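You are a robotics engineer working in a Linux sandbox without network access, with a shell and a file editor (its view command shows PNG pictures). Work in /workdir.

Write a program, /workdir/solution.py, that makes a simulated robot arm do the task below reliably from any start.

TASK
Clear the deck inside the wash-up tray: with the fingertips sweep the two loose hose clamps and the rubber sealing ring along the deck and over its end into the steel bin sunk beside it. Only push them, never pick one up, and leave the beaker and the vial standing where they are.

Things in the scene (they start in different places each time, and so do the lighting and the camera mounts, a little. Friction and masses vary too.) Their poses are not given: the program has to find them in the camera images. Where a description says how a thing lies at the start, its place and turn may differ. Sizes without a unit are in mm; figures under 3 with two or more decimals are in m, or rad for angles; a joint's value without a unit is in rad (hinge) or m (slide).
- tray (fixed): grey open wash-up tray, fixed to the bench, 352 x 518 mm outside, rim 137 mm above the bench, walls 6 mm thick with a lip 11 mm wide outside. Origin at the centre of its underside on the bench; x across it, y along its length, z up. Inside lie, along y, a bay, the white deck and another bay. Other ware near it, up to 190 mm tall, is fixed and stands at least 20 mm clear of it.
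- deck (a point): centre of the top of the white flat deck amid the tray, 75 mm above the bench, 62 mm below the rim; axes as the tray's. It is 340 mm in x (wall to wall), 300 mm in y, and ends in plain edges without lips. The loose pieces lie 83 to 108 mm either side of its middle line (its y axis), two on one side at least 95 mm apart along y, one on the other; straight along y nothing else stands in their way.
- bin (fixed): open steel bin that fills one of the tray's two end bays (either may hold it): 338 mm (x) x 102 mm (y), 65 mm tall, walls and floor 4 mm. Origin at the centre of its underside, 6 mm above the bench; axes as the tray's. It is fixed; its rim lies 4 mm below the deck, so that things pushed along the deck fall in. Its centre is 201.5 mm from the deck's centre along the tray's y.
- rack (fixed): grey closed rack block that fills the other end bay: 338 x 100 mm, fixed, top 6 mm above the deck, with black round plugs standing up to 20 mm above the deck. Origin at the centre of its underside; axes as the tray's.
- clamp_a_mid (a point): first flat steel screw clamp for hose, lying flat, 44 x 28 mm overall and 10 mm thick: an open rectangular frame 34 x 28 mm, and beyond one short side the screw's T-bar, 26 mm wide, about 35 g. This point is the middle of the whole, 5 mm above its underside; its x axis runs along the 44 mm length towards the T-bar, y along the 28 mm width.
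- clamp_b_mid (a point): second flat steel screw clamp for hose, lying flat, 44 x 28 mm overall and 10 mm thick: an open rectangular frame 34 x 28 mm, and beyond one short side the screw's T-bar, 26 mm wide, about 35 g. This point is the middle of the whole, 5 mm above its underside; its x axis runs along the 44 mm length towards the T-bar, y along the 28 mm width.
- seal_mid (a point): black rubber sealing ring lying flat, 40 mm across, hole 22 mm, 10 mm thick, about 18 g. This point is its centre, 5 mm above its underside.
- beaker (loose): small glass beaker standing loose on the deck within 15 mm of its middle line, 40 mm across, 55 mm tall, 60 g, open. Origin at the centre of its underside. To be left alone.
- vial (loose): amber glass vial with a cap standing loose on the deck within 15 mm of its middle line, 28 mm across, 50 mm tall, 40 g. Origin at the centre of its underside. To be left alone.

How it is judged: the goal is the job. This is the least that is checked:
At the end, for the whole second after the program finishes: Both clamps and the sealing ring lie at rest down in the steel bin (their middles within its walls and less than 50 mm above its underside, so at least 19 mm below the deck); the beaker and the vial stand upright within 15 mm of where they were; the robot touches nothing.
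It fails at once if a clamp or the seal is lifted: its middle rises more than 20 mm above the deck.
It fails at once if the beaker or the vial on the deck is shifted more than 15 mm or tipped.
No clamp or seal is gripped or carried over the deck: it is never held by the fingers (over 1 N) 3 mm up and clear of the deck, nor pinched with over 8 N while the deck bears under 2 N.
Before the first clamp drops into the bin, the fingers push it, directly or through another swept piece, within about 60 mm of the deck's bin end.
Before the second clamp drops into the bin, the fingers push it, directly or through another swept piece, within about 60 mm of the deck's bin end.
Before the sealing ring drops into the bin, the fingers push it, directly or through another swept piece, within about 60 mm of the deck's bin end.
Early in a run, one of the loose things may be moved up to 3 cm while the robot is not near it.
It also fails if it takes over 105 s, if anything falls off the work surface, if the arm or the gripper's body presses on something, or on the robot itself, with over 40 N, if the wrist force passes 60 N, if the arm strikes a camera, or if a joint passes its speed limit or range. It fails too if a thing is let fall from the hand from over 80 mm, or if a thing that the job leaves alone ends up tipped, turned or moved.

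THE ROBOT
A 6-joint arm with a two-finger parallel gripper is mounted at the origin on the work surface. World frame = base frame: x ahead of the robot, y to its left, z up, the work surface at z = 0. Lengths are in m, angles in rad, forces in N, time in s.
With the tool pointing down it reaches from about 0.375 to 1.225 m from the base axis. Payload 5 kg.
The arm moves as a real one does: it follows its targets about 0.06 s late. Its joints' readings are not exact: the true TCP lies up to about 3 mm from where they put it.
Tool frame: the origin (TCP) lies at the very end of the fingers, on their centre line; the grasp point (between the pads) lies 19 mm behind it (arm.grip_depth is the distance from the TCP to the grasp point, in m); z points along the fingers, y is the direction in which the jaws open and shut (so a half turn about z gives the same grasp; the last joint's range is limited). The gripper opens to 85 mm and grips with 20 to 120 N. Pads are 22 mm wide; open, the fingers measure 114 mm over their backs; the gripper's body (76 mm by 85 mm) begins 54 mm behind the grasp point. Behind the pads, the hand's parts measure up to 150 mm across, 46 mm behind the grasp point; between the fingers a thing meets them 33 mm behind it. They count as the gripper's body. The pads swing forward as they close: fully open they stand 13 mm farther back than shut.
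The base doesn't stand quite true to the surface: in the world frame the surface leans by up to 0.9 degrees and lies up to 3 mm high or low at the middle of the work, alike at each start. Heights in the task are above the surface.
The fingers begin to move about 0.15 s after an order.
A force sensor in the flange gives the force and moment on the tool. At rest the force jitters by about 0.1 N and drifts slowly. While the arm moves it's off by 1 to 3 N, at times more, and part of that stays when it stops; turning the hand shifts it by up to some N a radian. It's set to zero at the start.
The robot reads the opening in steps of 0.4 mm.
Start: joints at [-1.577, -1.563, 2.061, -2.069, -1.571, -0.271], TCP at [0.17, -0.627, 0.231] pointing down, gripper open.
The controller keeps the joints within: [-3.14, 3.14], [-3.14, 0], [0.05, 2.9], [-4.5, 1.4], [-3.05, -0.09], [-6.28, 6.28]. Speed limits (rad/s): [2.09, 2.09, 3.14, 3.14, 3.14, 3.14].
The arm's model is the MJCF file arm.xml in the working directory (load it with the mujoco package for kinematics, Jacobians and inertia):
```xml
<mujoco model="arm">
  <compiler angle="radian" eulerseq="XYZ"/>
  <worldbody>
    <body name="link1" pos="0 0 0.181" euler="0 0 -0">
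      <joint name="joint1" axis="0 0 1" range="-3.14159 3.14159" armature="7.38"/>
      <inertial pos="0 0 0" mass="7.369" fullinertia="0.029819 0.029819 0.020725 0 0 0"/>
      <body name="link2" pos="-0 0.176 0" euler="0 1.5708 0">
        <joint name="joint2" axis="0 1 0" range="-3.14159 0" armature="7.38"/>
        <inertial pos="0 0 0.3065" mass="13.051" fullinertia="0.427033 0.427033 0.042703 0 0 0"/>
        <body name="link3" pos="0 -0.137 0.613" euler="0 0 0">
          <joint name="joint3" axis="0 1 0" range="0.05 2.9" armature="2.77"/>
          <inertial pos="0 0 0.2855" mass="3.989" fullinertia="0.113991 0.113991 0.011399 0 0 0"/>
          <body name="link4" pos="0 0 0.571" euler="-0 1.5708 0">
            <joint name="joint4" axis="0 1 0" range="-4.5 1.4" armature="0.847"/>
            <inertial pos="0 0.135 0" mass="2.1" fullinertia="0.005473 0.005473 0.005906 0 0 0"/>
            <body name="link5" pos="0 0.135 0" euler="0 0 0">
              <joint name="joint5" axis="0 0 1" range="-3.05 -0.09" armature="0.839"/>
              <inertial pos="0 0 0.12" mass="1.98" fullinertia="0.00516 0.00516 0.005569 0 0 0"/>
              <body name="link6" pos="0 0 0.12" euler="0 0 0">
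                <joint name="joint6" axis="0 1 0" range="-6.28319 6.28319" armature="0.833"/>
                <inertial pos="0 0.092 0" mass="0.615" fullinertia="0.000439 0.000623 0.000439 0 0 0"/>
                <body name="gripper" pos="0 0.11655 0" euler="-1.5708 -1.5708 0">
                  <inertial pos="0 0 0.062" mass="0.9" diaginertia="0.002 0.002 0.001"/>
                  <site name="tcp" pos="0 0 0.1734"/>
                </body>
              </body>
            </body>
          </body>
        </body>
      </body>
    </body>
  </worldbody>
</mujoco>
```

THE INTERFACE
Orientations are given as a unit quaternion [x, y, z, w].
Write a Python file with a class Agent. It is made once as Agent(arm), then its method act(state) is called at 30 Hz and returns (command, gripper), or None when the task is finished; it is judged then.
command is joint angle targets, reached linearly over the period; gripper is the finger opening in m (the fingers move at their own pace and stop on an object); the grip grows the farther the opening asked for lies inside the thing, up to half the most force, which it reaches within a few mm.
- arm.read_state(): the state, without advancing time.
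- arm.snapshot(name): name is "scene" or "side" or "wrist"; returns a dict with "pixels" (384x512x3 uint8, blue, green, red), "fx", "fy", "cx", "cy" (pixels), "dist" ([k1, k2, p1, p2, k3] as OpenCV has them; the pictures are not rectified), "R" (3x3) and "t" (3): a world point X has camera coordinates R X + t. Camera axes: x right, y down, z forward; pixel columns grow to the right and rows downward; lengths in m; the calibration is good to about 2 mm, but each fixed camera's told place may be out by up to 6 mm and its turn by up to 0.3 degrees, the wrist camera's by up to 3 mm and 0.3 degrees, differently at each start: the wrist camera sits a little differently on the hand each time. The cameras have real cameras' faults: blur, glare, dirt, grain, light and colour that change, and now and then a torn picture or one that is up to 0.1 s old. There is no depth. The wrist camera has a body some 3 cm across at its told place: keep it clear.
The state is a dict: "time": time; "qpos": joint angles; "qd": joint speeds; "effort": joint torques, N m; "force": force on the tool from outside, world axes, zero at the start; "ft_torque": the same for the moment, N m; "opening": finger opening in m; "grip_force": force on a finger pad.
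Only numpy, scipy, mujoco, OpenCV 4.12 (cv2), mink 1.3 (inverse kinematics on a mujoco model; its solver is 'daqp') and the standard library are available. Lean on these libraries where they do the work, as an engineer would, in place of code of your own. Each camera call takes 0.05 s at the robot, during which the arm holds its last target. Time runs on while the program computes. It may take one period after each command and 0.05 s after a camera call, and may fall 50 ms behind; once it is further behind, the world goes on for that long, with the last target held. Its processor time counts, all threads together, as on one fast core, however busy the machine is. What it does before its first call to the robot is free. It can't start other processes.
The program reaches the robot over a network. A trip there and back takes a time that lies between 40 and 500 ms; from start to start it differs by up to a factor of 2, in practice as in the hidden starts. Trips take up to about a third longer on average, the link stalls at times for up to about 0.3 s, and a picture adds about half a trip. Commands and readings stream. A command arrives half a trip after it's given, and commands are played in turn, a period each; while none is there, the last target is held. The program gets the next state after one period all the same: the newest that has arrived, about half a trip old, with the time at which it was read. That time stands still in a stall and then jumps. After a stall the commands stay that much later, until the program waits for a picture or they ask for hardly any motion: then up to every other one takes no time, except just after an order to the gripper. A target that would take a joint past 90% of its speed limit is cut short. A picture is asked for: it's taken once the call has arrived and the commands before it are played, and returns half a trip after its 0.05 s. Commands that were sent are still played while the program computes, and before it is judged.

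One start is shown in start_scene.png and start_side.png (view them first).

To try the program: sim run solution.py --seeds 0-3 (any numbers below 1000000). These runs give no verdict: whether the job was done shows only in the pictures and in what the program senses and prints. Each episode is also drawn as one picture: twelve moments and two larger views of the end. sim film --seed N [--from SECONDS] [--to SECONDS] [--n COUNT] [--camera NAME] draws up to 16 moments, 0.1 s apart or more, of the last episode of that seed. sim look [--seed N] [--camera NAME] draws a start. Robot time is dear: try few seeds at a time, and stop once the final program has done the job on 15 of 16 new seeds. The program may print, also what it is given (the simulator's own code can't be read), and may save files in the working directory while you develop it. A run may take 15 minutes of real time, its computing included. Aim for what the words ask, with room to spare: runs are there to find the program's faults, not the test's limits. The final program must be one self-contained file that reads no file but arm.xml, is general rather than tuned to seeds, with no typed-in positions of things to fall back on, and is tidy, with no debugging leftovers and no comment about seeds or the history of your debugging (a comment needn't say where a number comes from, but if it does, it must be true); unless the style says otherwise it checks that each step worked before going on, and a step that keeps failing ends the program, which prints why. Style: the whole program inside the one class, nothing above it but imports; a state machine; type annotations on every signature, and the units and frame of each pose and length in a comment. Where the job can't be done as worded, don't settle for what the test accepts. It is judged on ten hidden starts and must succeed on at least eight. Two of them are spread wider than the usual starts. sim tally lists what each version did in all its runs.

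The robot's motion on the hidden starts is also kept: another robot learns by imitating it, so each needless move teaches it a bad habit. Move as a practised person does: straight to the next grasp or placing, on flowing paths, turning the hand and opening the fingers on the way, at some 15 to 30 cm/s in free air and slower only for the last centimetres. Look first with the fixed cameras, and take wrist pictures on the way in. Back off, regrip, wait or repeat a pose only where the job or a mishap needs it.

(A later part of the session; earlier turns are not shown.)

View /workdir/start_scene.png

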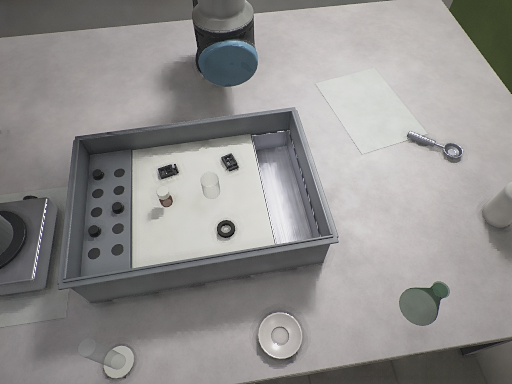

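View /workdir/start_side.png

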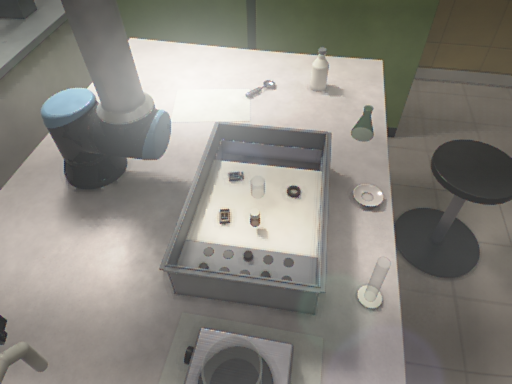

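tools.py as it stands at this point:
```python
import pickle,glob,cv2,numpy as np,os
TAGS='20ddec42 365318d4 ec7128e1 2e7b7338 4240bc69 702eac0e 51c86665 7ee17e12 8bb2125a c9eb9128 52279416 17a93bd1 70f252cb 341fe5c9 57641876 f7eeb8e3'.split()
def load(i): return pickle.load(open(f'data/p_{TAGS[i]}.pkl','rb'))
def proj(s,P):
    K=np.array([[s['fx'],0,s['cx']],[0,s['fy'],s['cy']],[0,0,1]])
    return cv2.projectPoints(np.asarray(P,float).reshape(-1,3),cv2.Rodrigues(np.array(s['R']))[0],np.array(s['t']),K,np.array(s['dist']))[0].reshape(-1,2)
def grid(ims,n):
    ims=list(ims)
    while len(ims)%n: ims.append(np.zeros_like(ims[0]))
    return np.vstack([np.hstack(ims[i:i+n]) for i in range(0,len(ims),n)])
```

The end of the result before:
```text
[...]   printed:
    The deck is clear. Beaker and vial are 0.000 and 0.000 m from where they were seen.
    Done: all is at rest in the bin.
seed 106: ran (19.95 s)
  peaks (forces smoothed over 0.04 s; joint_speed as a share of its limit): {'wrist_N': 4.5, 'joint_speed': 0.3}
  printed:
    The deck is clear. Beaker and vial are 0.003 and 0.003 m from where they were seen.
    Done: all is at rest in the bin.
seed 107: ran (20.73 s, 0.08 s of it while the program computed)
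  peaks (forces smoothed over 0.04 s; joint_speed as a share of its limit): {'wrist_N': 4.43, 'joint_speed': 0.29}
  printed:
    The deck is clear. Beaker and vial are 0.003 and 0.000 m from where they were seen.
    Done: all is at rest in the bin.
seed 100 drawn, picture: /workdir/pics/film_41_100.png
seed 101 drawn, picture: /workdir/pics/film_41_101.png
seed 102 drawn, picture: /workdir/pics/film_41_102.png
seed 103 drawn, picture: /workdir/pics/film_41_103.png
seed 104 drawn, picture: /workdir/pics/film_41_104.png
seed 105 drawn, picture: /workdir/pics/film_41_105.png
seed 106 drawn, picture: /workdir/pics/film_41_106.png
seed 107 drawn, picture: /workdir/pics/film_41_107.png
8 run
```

```bash
cd /workdir; cat > ends.py <<'E'
import cv2,numpy as np,sys
from tools import grid
o=[]
for f in sys.argv[1:]:
    im=cv2.imread(f); a=cv2.resize(im[30:195,50:280],(322,231),interpolation=cv2.INTER_CUBIC); b=cv2.resize(im[480:645,950:1180],(322,231),interpolation=cv2.INTER_CUBIC)
    w=im[675:1125,:600]; w=cv2.convertScaleAbs(w,alpha=1.3); t=np.hstack([np.vstack([a,b]),cv2.resize(w,(616,462))]); cv2.putText(t,f[-7:-4],(330,450),0,.8,(0,255,255),2); o.append(t)
cv2.imwrite('z.png',grid(o,2))
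E
python ends.py pics/film_41_10?.png; sim film --seed 103 --from 0 --to 19.4 --n 16 --camera side
```

View /workdir/z.png

```text
picture: /workdir/pics/part_1_103.png
```

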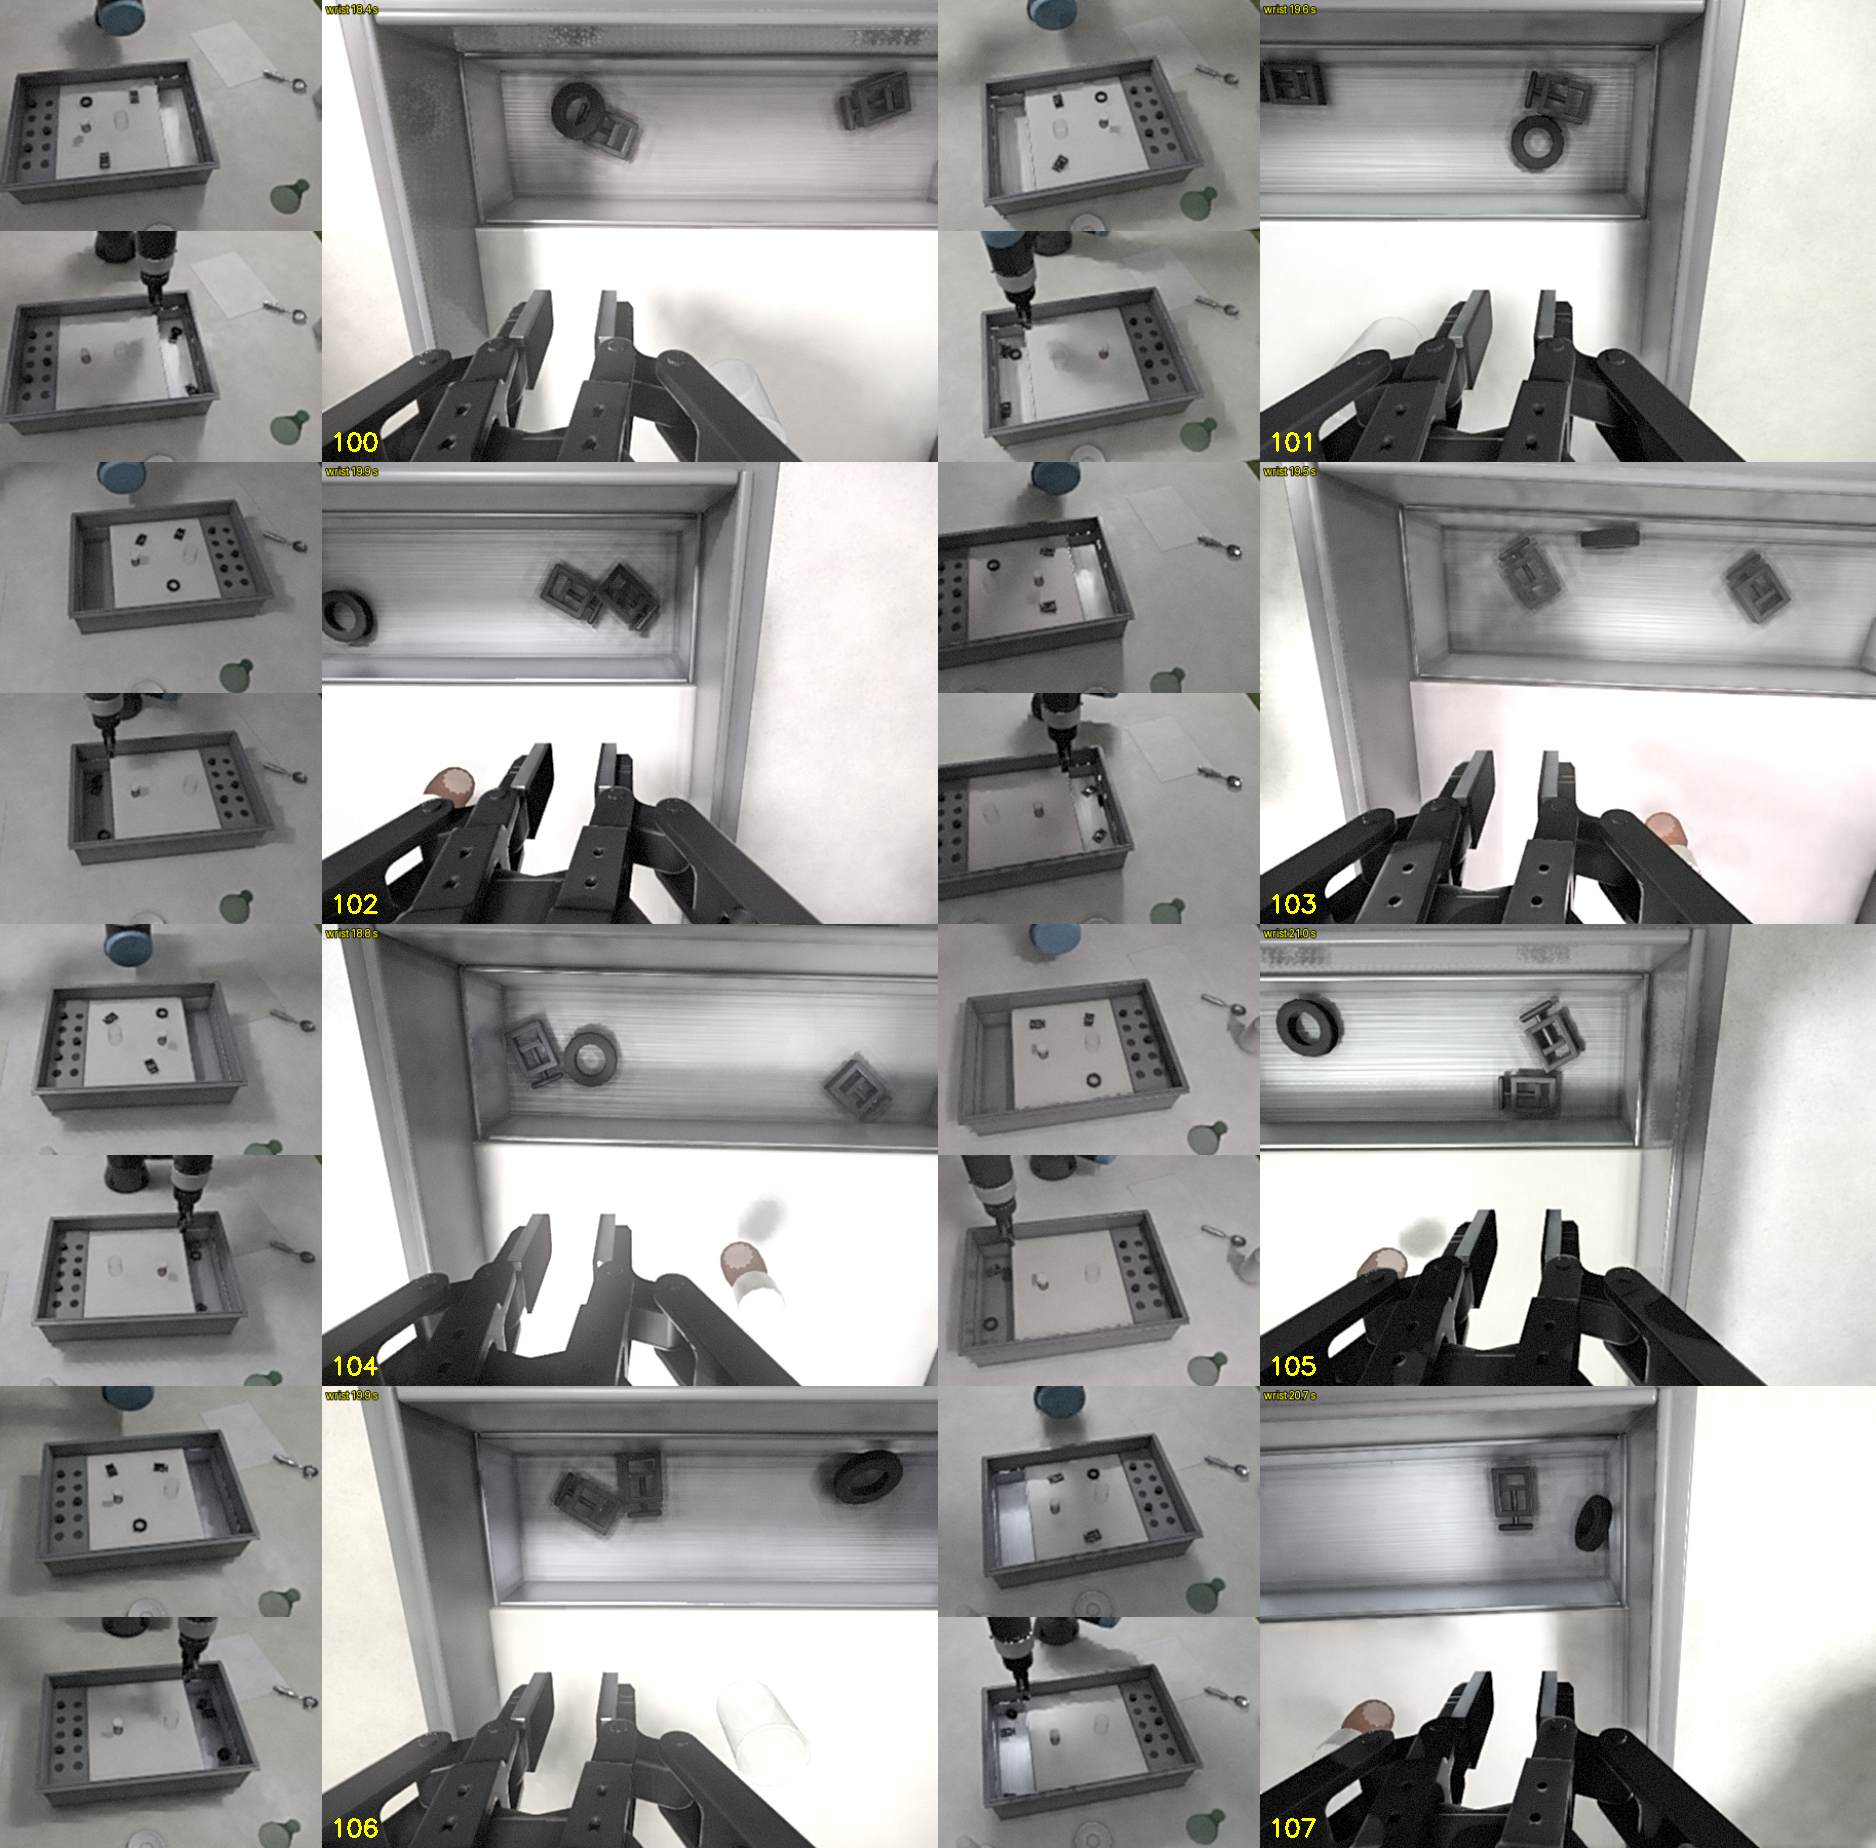

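```bash
cd /workdir; sim film --seed 107 --from 6.5 --to 9.5 --n 16 --camera wrist;  sim film --seed 103 --from 14.0 --to 17.0 --n 16 --camera wrist; sim film --seed 103 --from 0 --to 19.4 --n 2 --camera scene; ls -t pics | head -3
```

```text
picture: /workdir/pics/part_2_107.png
picture: /workdir/pics/part_3_103.png
picture: /workdir/pics/part_4_103.png
part_4_103.png
part_3_103.png
part_2_107.png
```

View /workdir/pics/part_2_107.png

View /workdir/pics/part_3_103.png

```bash
cd /workdir; python - <<'E'
import cv2,numpy as np
im=cv2.imread('pics/part_4_103.png');print(im.shape);h,w=im.shape[:2]
im=cv2.imread('pics/part_1_103.png');print(im.shape)
a=im[:225,:300];b=im[675:900,900:1200]
im2=cv2.imread('pics/part_4_103.png');W=300 if w==1200 else w//2
c=im2[:,:W];d=im2[:,W:2*W];k=W/300
f=lambda v:cv2.resize(v[int(70*k):int(160*k),int(50*k):int(170*k)],(720,540),interpolation=cv2.INTER_CUBIC)
g=lambda v:cv2.resize(v[80:170,100:220],(720,540),interpolation=cv2.INTER_CUBIC)
cv2.imwrite('z.png',np.vstack([np.hstack([f(c),f(d)]),np.hstack([g(a),g(b)])]))
E
```

View /workdir/z.png

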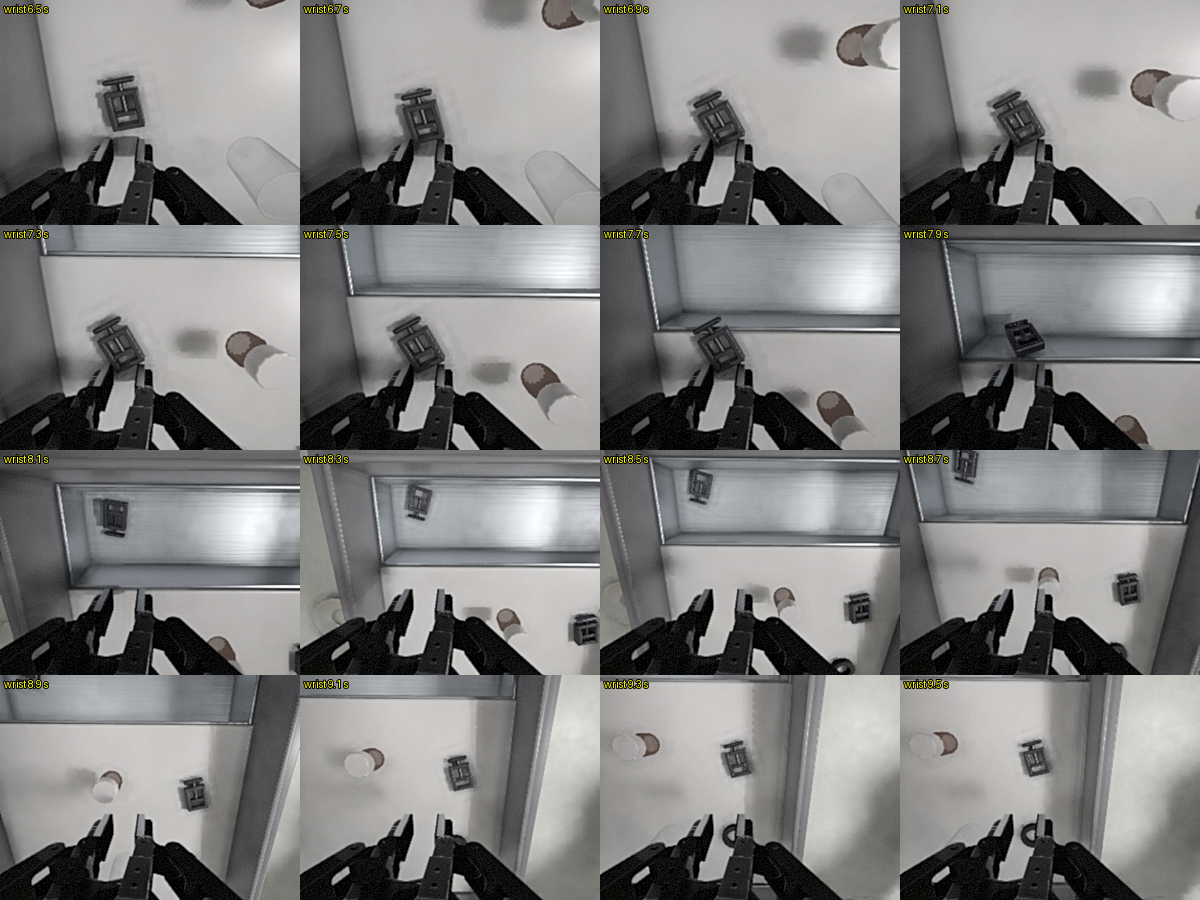

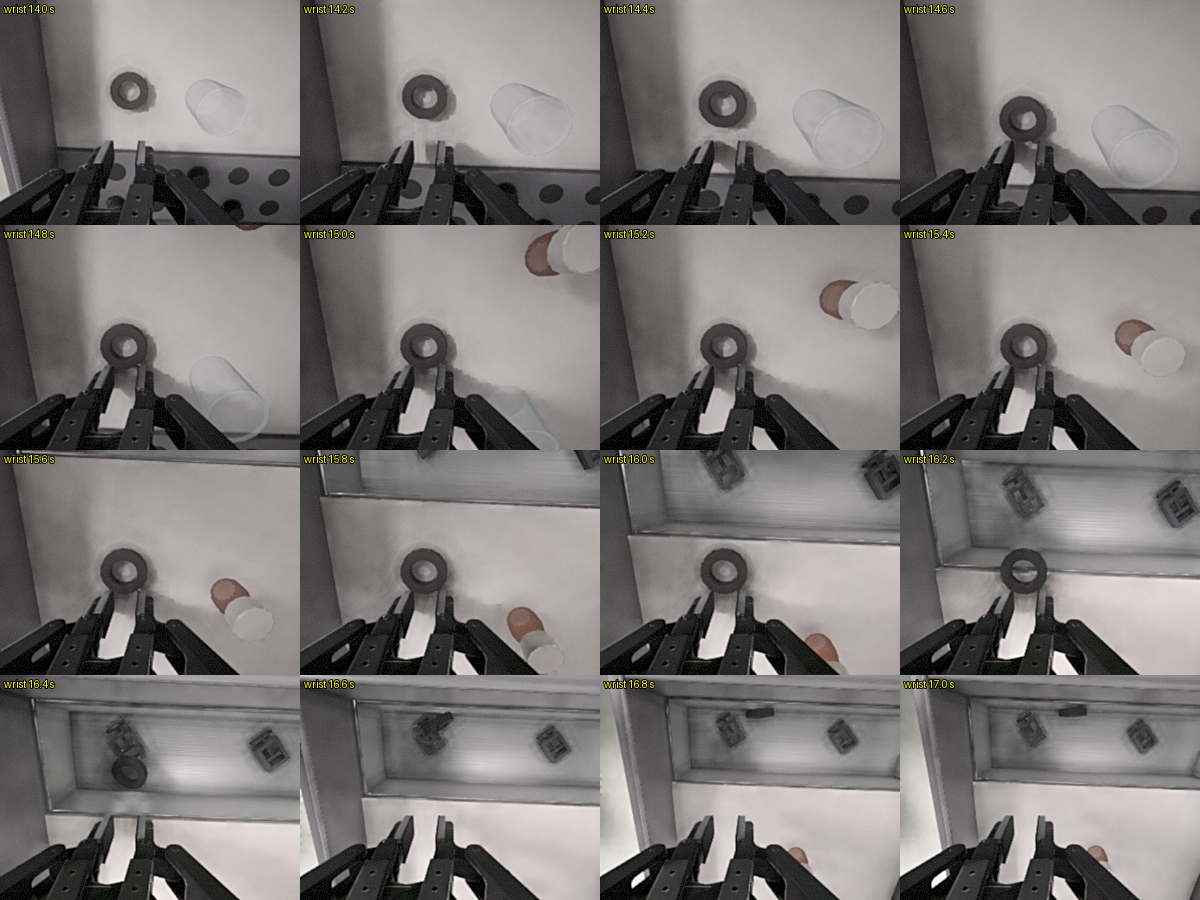

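```text
(450, 1200, 3)
(900, 1200, 3)
```

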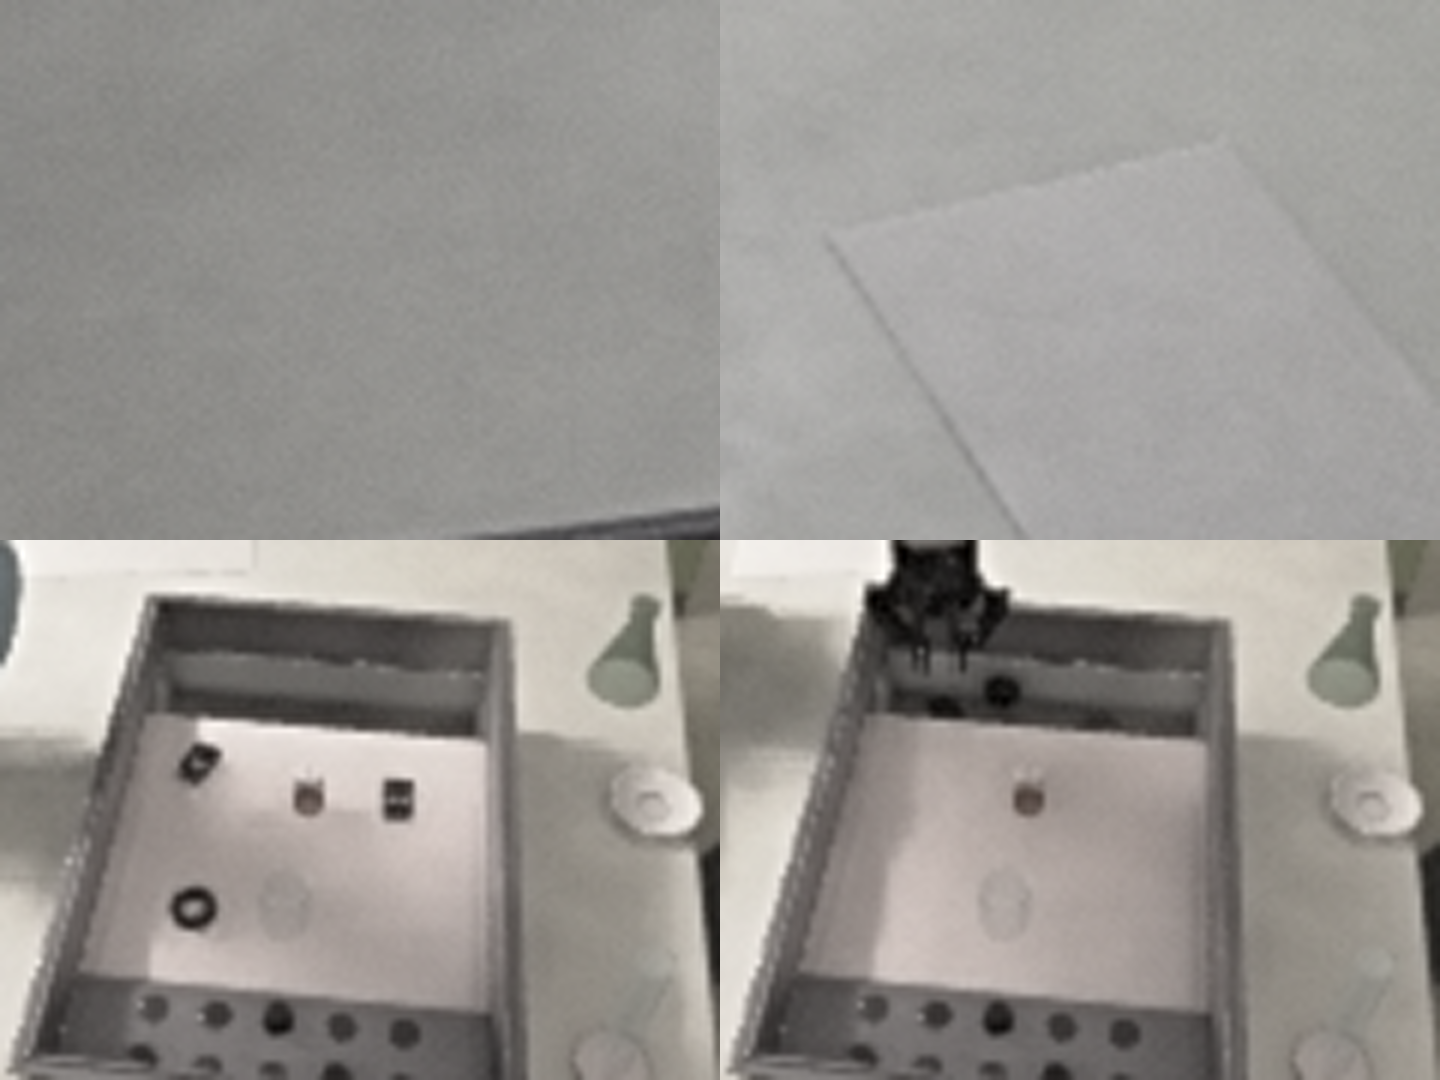

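```bash
cd /workdir; sim run solution.py --seeds 108-115 | grep -v drawn; python ends.py $(ls pics/film_*_10[89].png pics/film_*_11[0-5].png)
```

View /workdir/z.png

```text
seed 108: ran (18.73 s)
  peaks (forces smoothed over 0.04 s; joint_speed as a share of its limit): {'wrist_N': 4.8, 'joint_speed': 0.29}
  printed:
    The deck is clear. Beaker and vial are 0.000 and 0.000 m from where they were seen.
    Done: all is at rest in the bin.
seed 109: ran (19.82 s)
  peaks (forces smoothed over 0.04 s; joint_speed as a share of its limit): {'wrist_N': 2.54, 'joint_speed': 0.29}
  printed:
    The deck is clear. Beaker and vial are 0.000 and 0.000 m from where they were seen.
    Done: all is at rest in the bin.
seed 110: ran (21.67 s)
  peaks (forces smoothed over 0.04 s; joint_speed as a share of its limit): {'wrist_N': 3.26, 'joint_speed': 0.3}
  printed:
    The deck is clear. Beaker and vial are 0.000 and 0.003 m from where they were seen.
    Done: all is at rest in the bin.
seed 111: ran (18.92 s)
  peaks (forces smoothed over 0.04 s; joint_speed as a share of its limit): {'wrist_N': 3.04, 'joint_speed': 0.27}
  printed:
    The deck is clear. Beaker and vial are 0.000 and 0.003 m from where they were seen.
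    Done: all is at rest in the bin.
seed 112: ran (20.62 s)
  peaks (forces smoothed over 0.04 s; joint_speed as a share of its limit): {'wrist_N': 3.86, 'joint_speed': 0.29}
  printed:
    The deck is clear. Beaker and vial are 0.000 and 0.000 m from where they were seen.
    Done: all is at rest in the bin.
seed 113: ran (20.58 s, 0.07 s of it while the program computed)
  peaks (forces smoothed over 0.04 s; joint_speed as a share of its limit): {'wrist_N': 4.32, 'joint_speed': 0.31}
  printed:
    The deck is clear. Beaker and vial are 0.000 and 0.000 m from where they were seen.
    Done: all is at rest in the bin.
seed 114: ran (20.52 s)
  peaks (forces smoothed over 0.04 s; joint_speed as a share of its limit): {'wrist_N': 3.89, 'joint_speed': 0.28}
  printed:
    The deck is clear. Beaker and vial are 0.003 and 0.000 m from where they were seen.
    Done: all is at rest in the bin.
seed 115: ran (20.62 s)
  peaks (forces smoothed over 0.04 s; joint_speed as a share of its limit): {'wrist_N': 4.32, 'joint_speed': 0.3}
  printed:
    The deck is clear. Beaker and vial are 0.000 and 0.000 m from where they were seen.
    Done: all is at rest in the bin.
8 run
```

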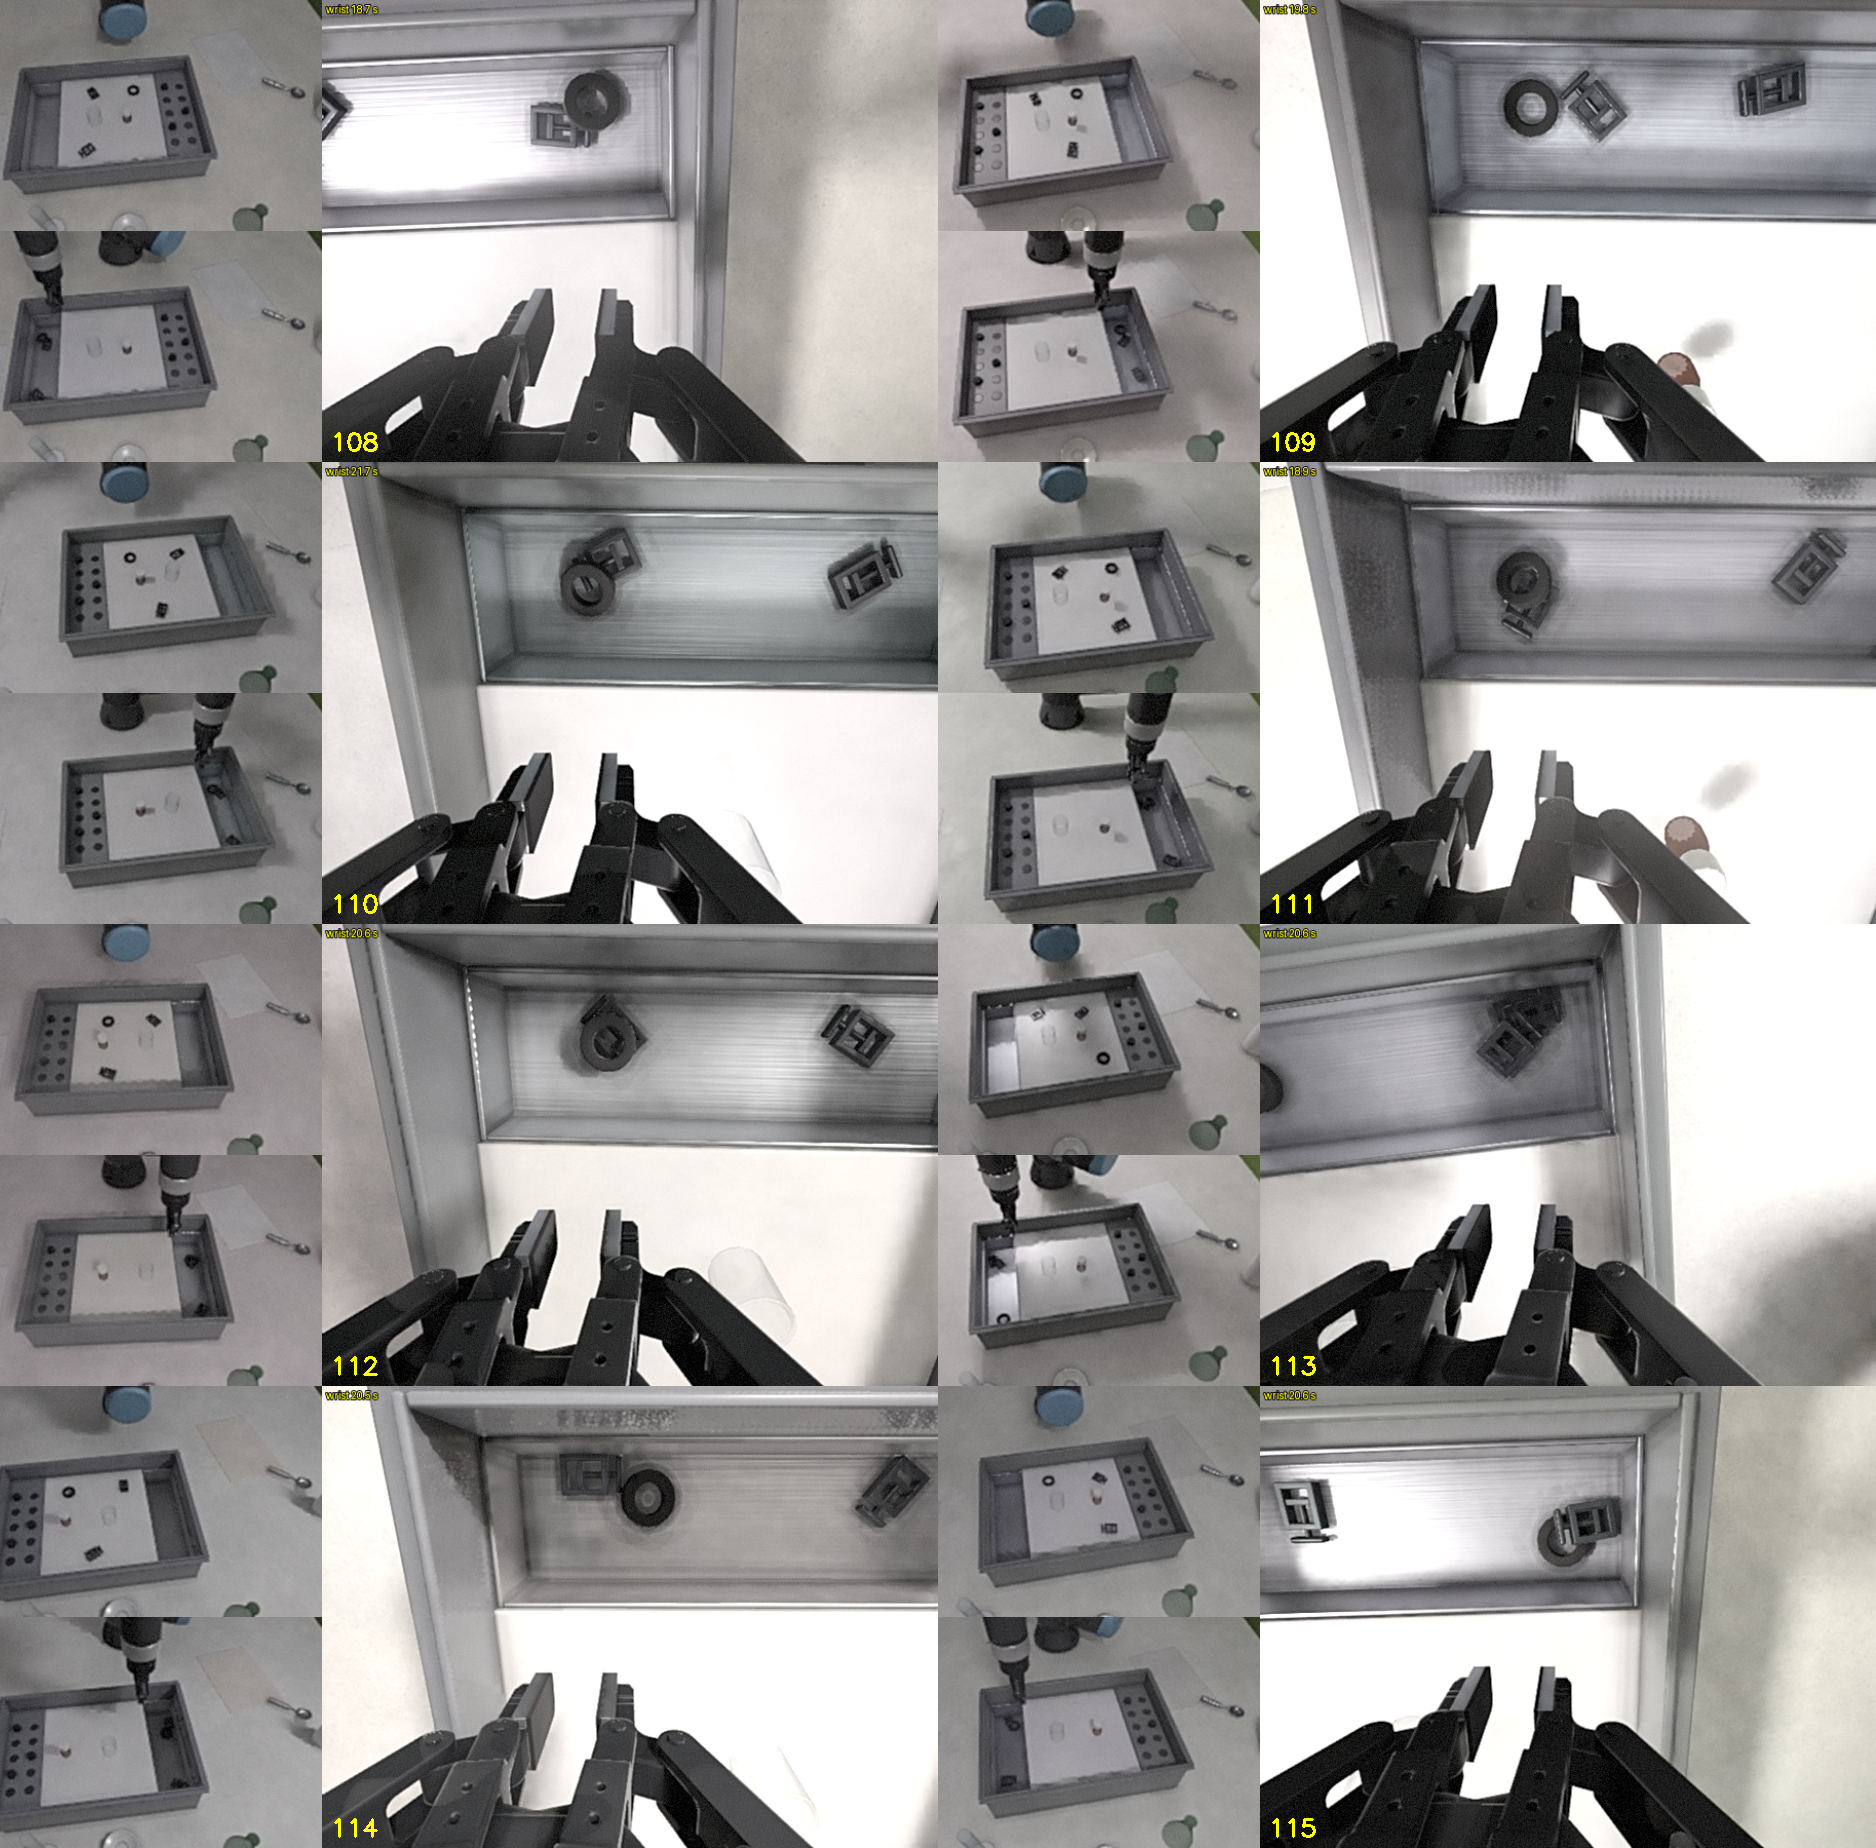

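```bash
cd /workdir; python - <<'E'
import cv2,glob,numpy as np
from tools import grid
o=[]
for f in sorted(glob.glob('pics/film_*_1[01][0-9].png'),key=lambda f:f[-7:]):
    im=cv2.imread(f); fr=lambda k:cv2.cvtColor(im[k//4*225:k//4*225+225,k%4*300:k%4*300+300],6)[55:165,60:240]
    a=fr(0); t=np.hstack([cv2.merge([a,a,fr(k)]) for k in (2,5)]); t=cv2.resize(t,None,fx=1.8,fy=1.8,interpolation=cv2.INTER_CUBIC); cv2.putText(t,f[-7:-4],(3,18),0,.6,(0,255,255),2);o.append(t)
cv2.imwrite('z.png',grid(o,3))
E
sim tally | tail -30
python - <<'E'
import ast
t=ast.parse(open('/workdir/solution.py').read())
print([type(n).__name__ for n in t.body][-3:],[f.name for f in ast.walk(t) if isinstance(f,ast.FunctionDef) and (f.returns is None or any(a.annotation is None for a in f.args.args if a.arg!='self'))])
E
```

View /workdir/z.png

```text
version 1, probe.py: 16 runs, on seeds 0-15; peak wrist force 0 N, highest fall 0 mm, largest shift of a thing to be left alone 0 mm
version 2, exp.py: 2 runs, on seeds 0-1; peak wrist force 62 N, highest fall 0 mm, largest shift of a thing to be left alone 0 mm
version 3, exp.py: 6 runs, on seeds 2-7; peak wrist force 28 N, highest fall 0 mm, largest shift of a thing to be left alone 0 mm
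version 4, dev.py: 2 runs, on seeds 5-6; peak wrist force 4 N, highest fall 27 mm, largest shift of a thing to be left alone 0 mm
version 5, dev.py: 4 runs, on seeds 16-19; peak wrist force 4 N, highest fall 28 mm, largest shift of a thing to be left alone 0 mm
version 6, forced.py: 2 runs, on seeds 11,13; peak wrist force 3 N, highest fall 31 mm, largest shift of a thing to be left alone 0 mm
version 7, forced.py: 1 runs, on seeds 13; peak wrist force 3 N, highest fall 25 mm, largest shift of a thing to be left alone 0 mm
version 8, solution.py as it stands: 16 runs, on seeds 100-115; peak wrist force 5 N, highest fall 32 mm, largest shift of a thing to be left alone 0 mm
['ImportFrom', 'ImportFrom', 'ClassDef'] []
```

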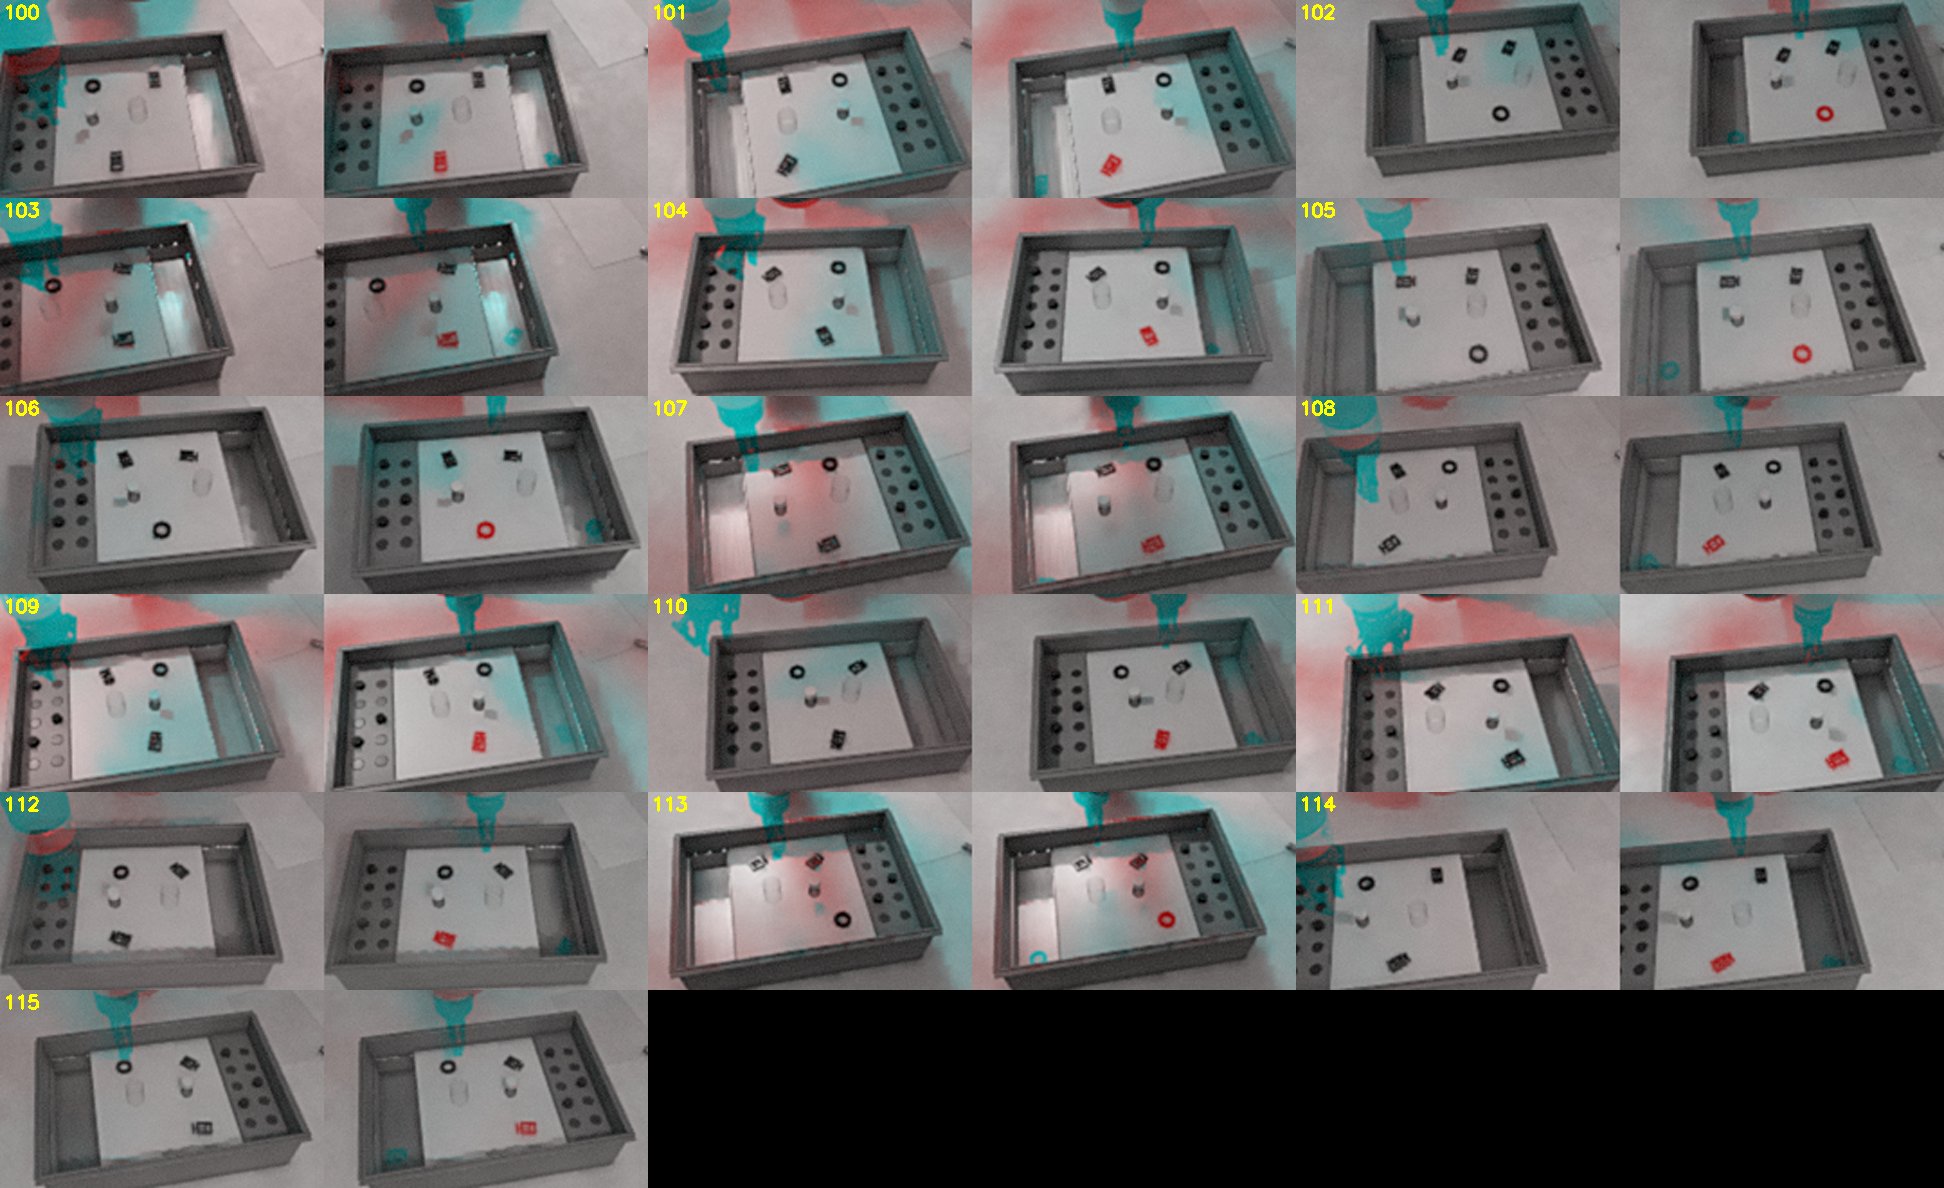

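```bash
cd /workdir; mkdir -p scratch; for f in *; do case $f in solution.py|arm.xml|start_*.png|pics|scratch) ;; *) mv "$f" scratch/;; esac; done; ls; sim tally solution.py
```

```text
arm.xml
pics
scratch
solution.py
start_scene.png
start_side.png
version 1, probe.py: 16 runs, on seeds 0-15; peak wrist force 0 N, highest fall 0 mm, largest shift of a thing to be left alone 0 mm
version 2, exp.py: 2 runs, on seeds 0-1; peak wrist force 62 N, highest fall 0 mm, largest shift of a thing to be left alone 0 mm
version 3, exp.py: 6 runs, on seeds 2-7; peak wrist force 28 N, highest fall 0 mm, largest shift of a thing to be left alone 0 mm
version 4, dev.py: 2 runs, on seeds 5-6; peak wrist force 4 N, highest fall 27 mm, largest shift of a thing to be left alone 0 mm
version 5, dev.py: 4 runs, on seeds 16-19; peak wrist force 4 N, highest fall 28 mm, largest shift of a thing to be left alone 0 mm
version 6, forced.py: 2 runs, on seeds 11,13; peak wrist force 3 N, highest fall 31 mm, largest shift of a thing to be left alone 0 mm
version 7, forced.py: 1 runs, on seeds 13; peak wrist force 3 N, highest fall 25 mm, largest shift of a thing to be left alone 0 mm
version 8, solution.py as it stands: 16 runs, on seeds 100-115; peak wrist force 5 N, highest fall 32 mm, largest shift of a thing to be left alone 0 mm
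```

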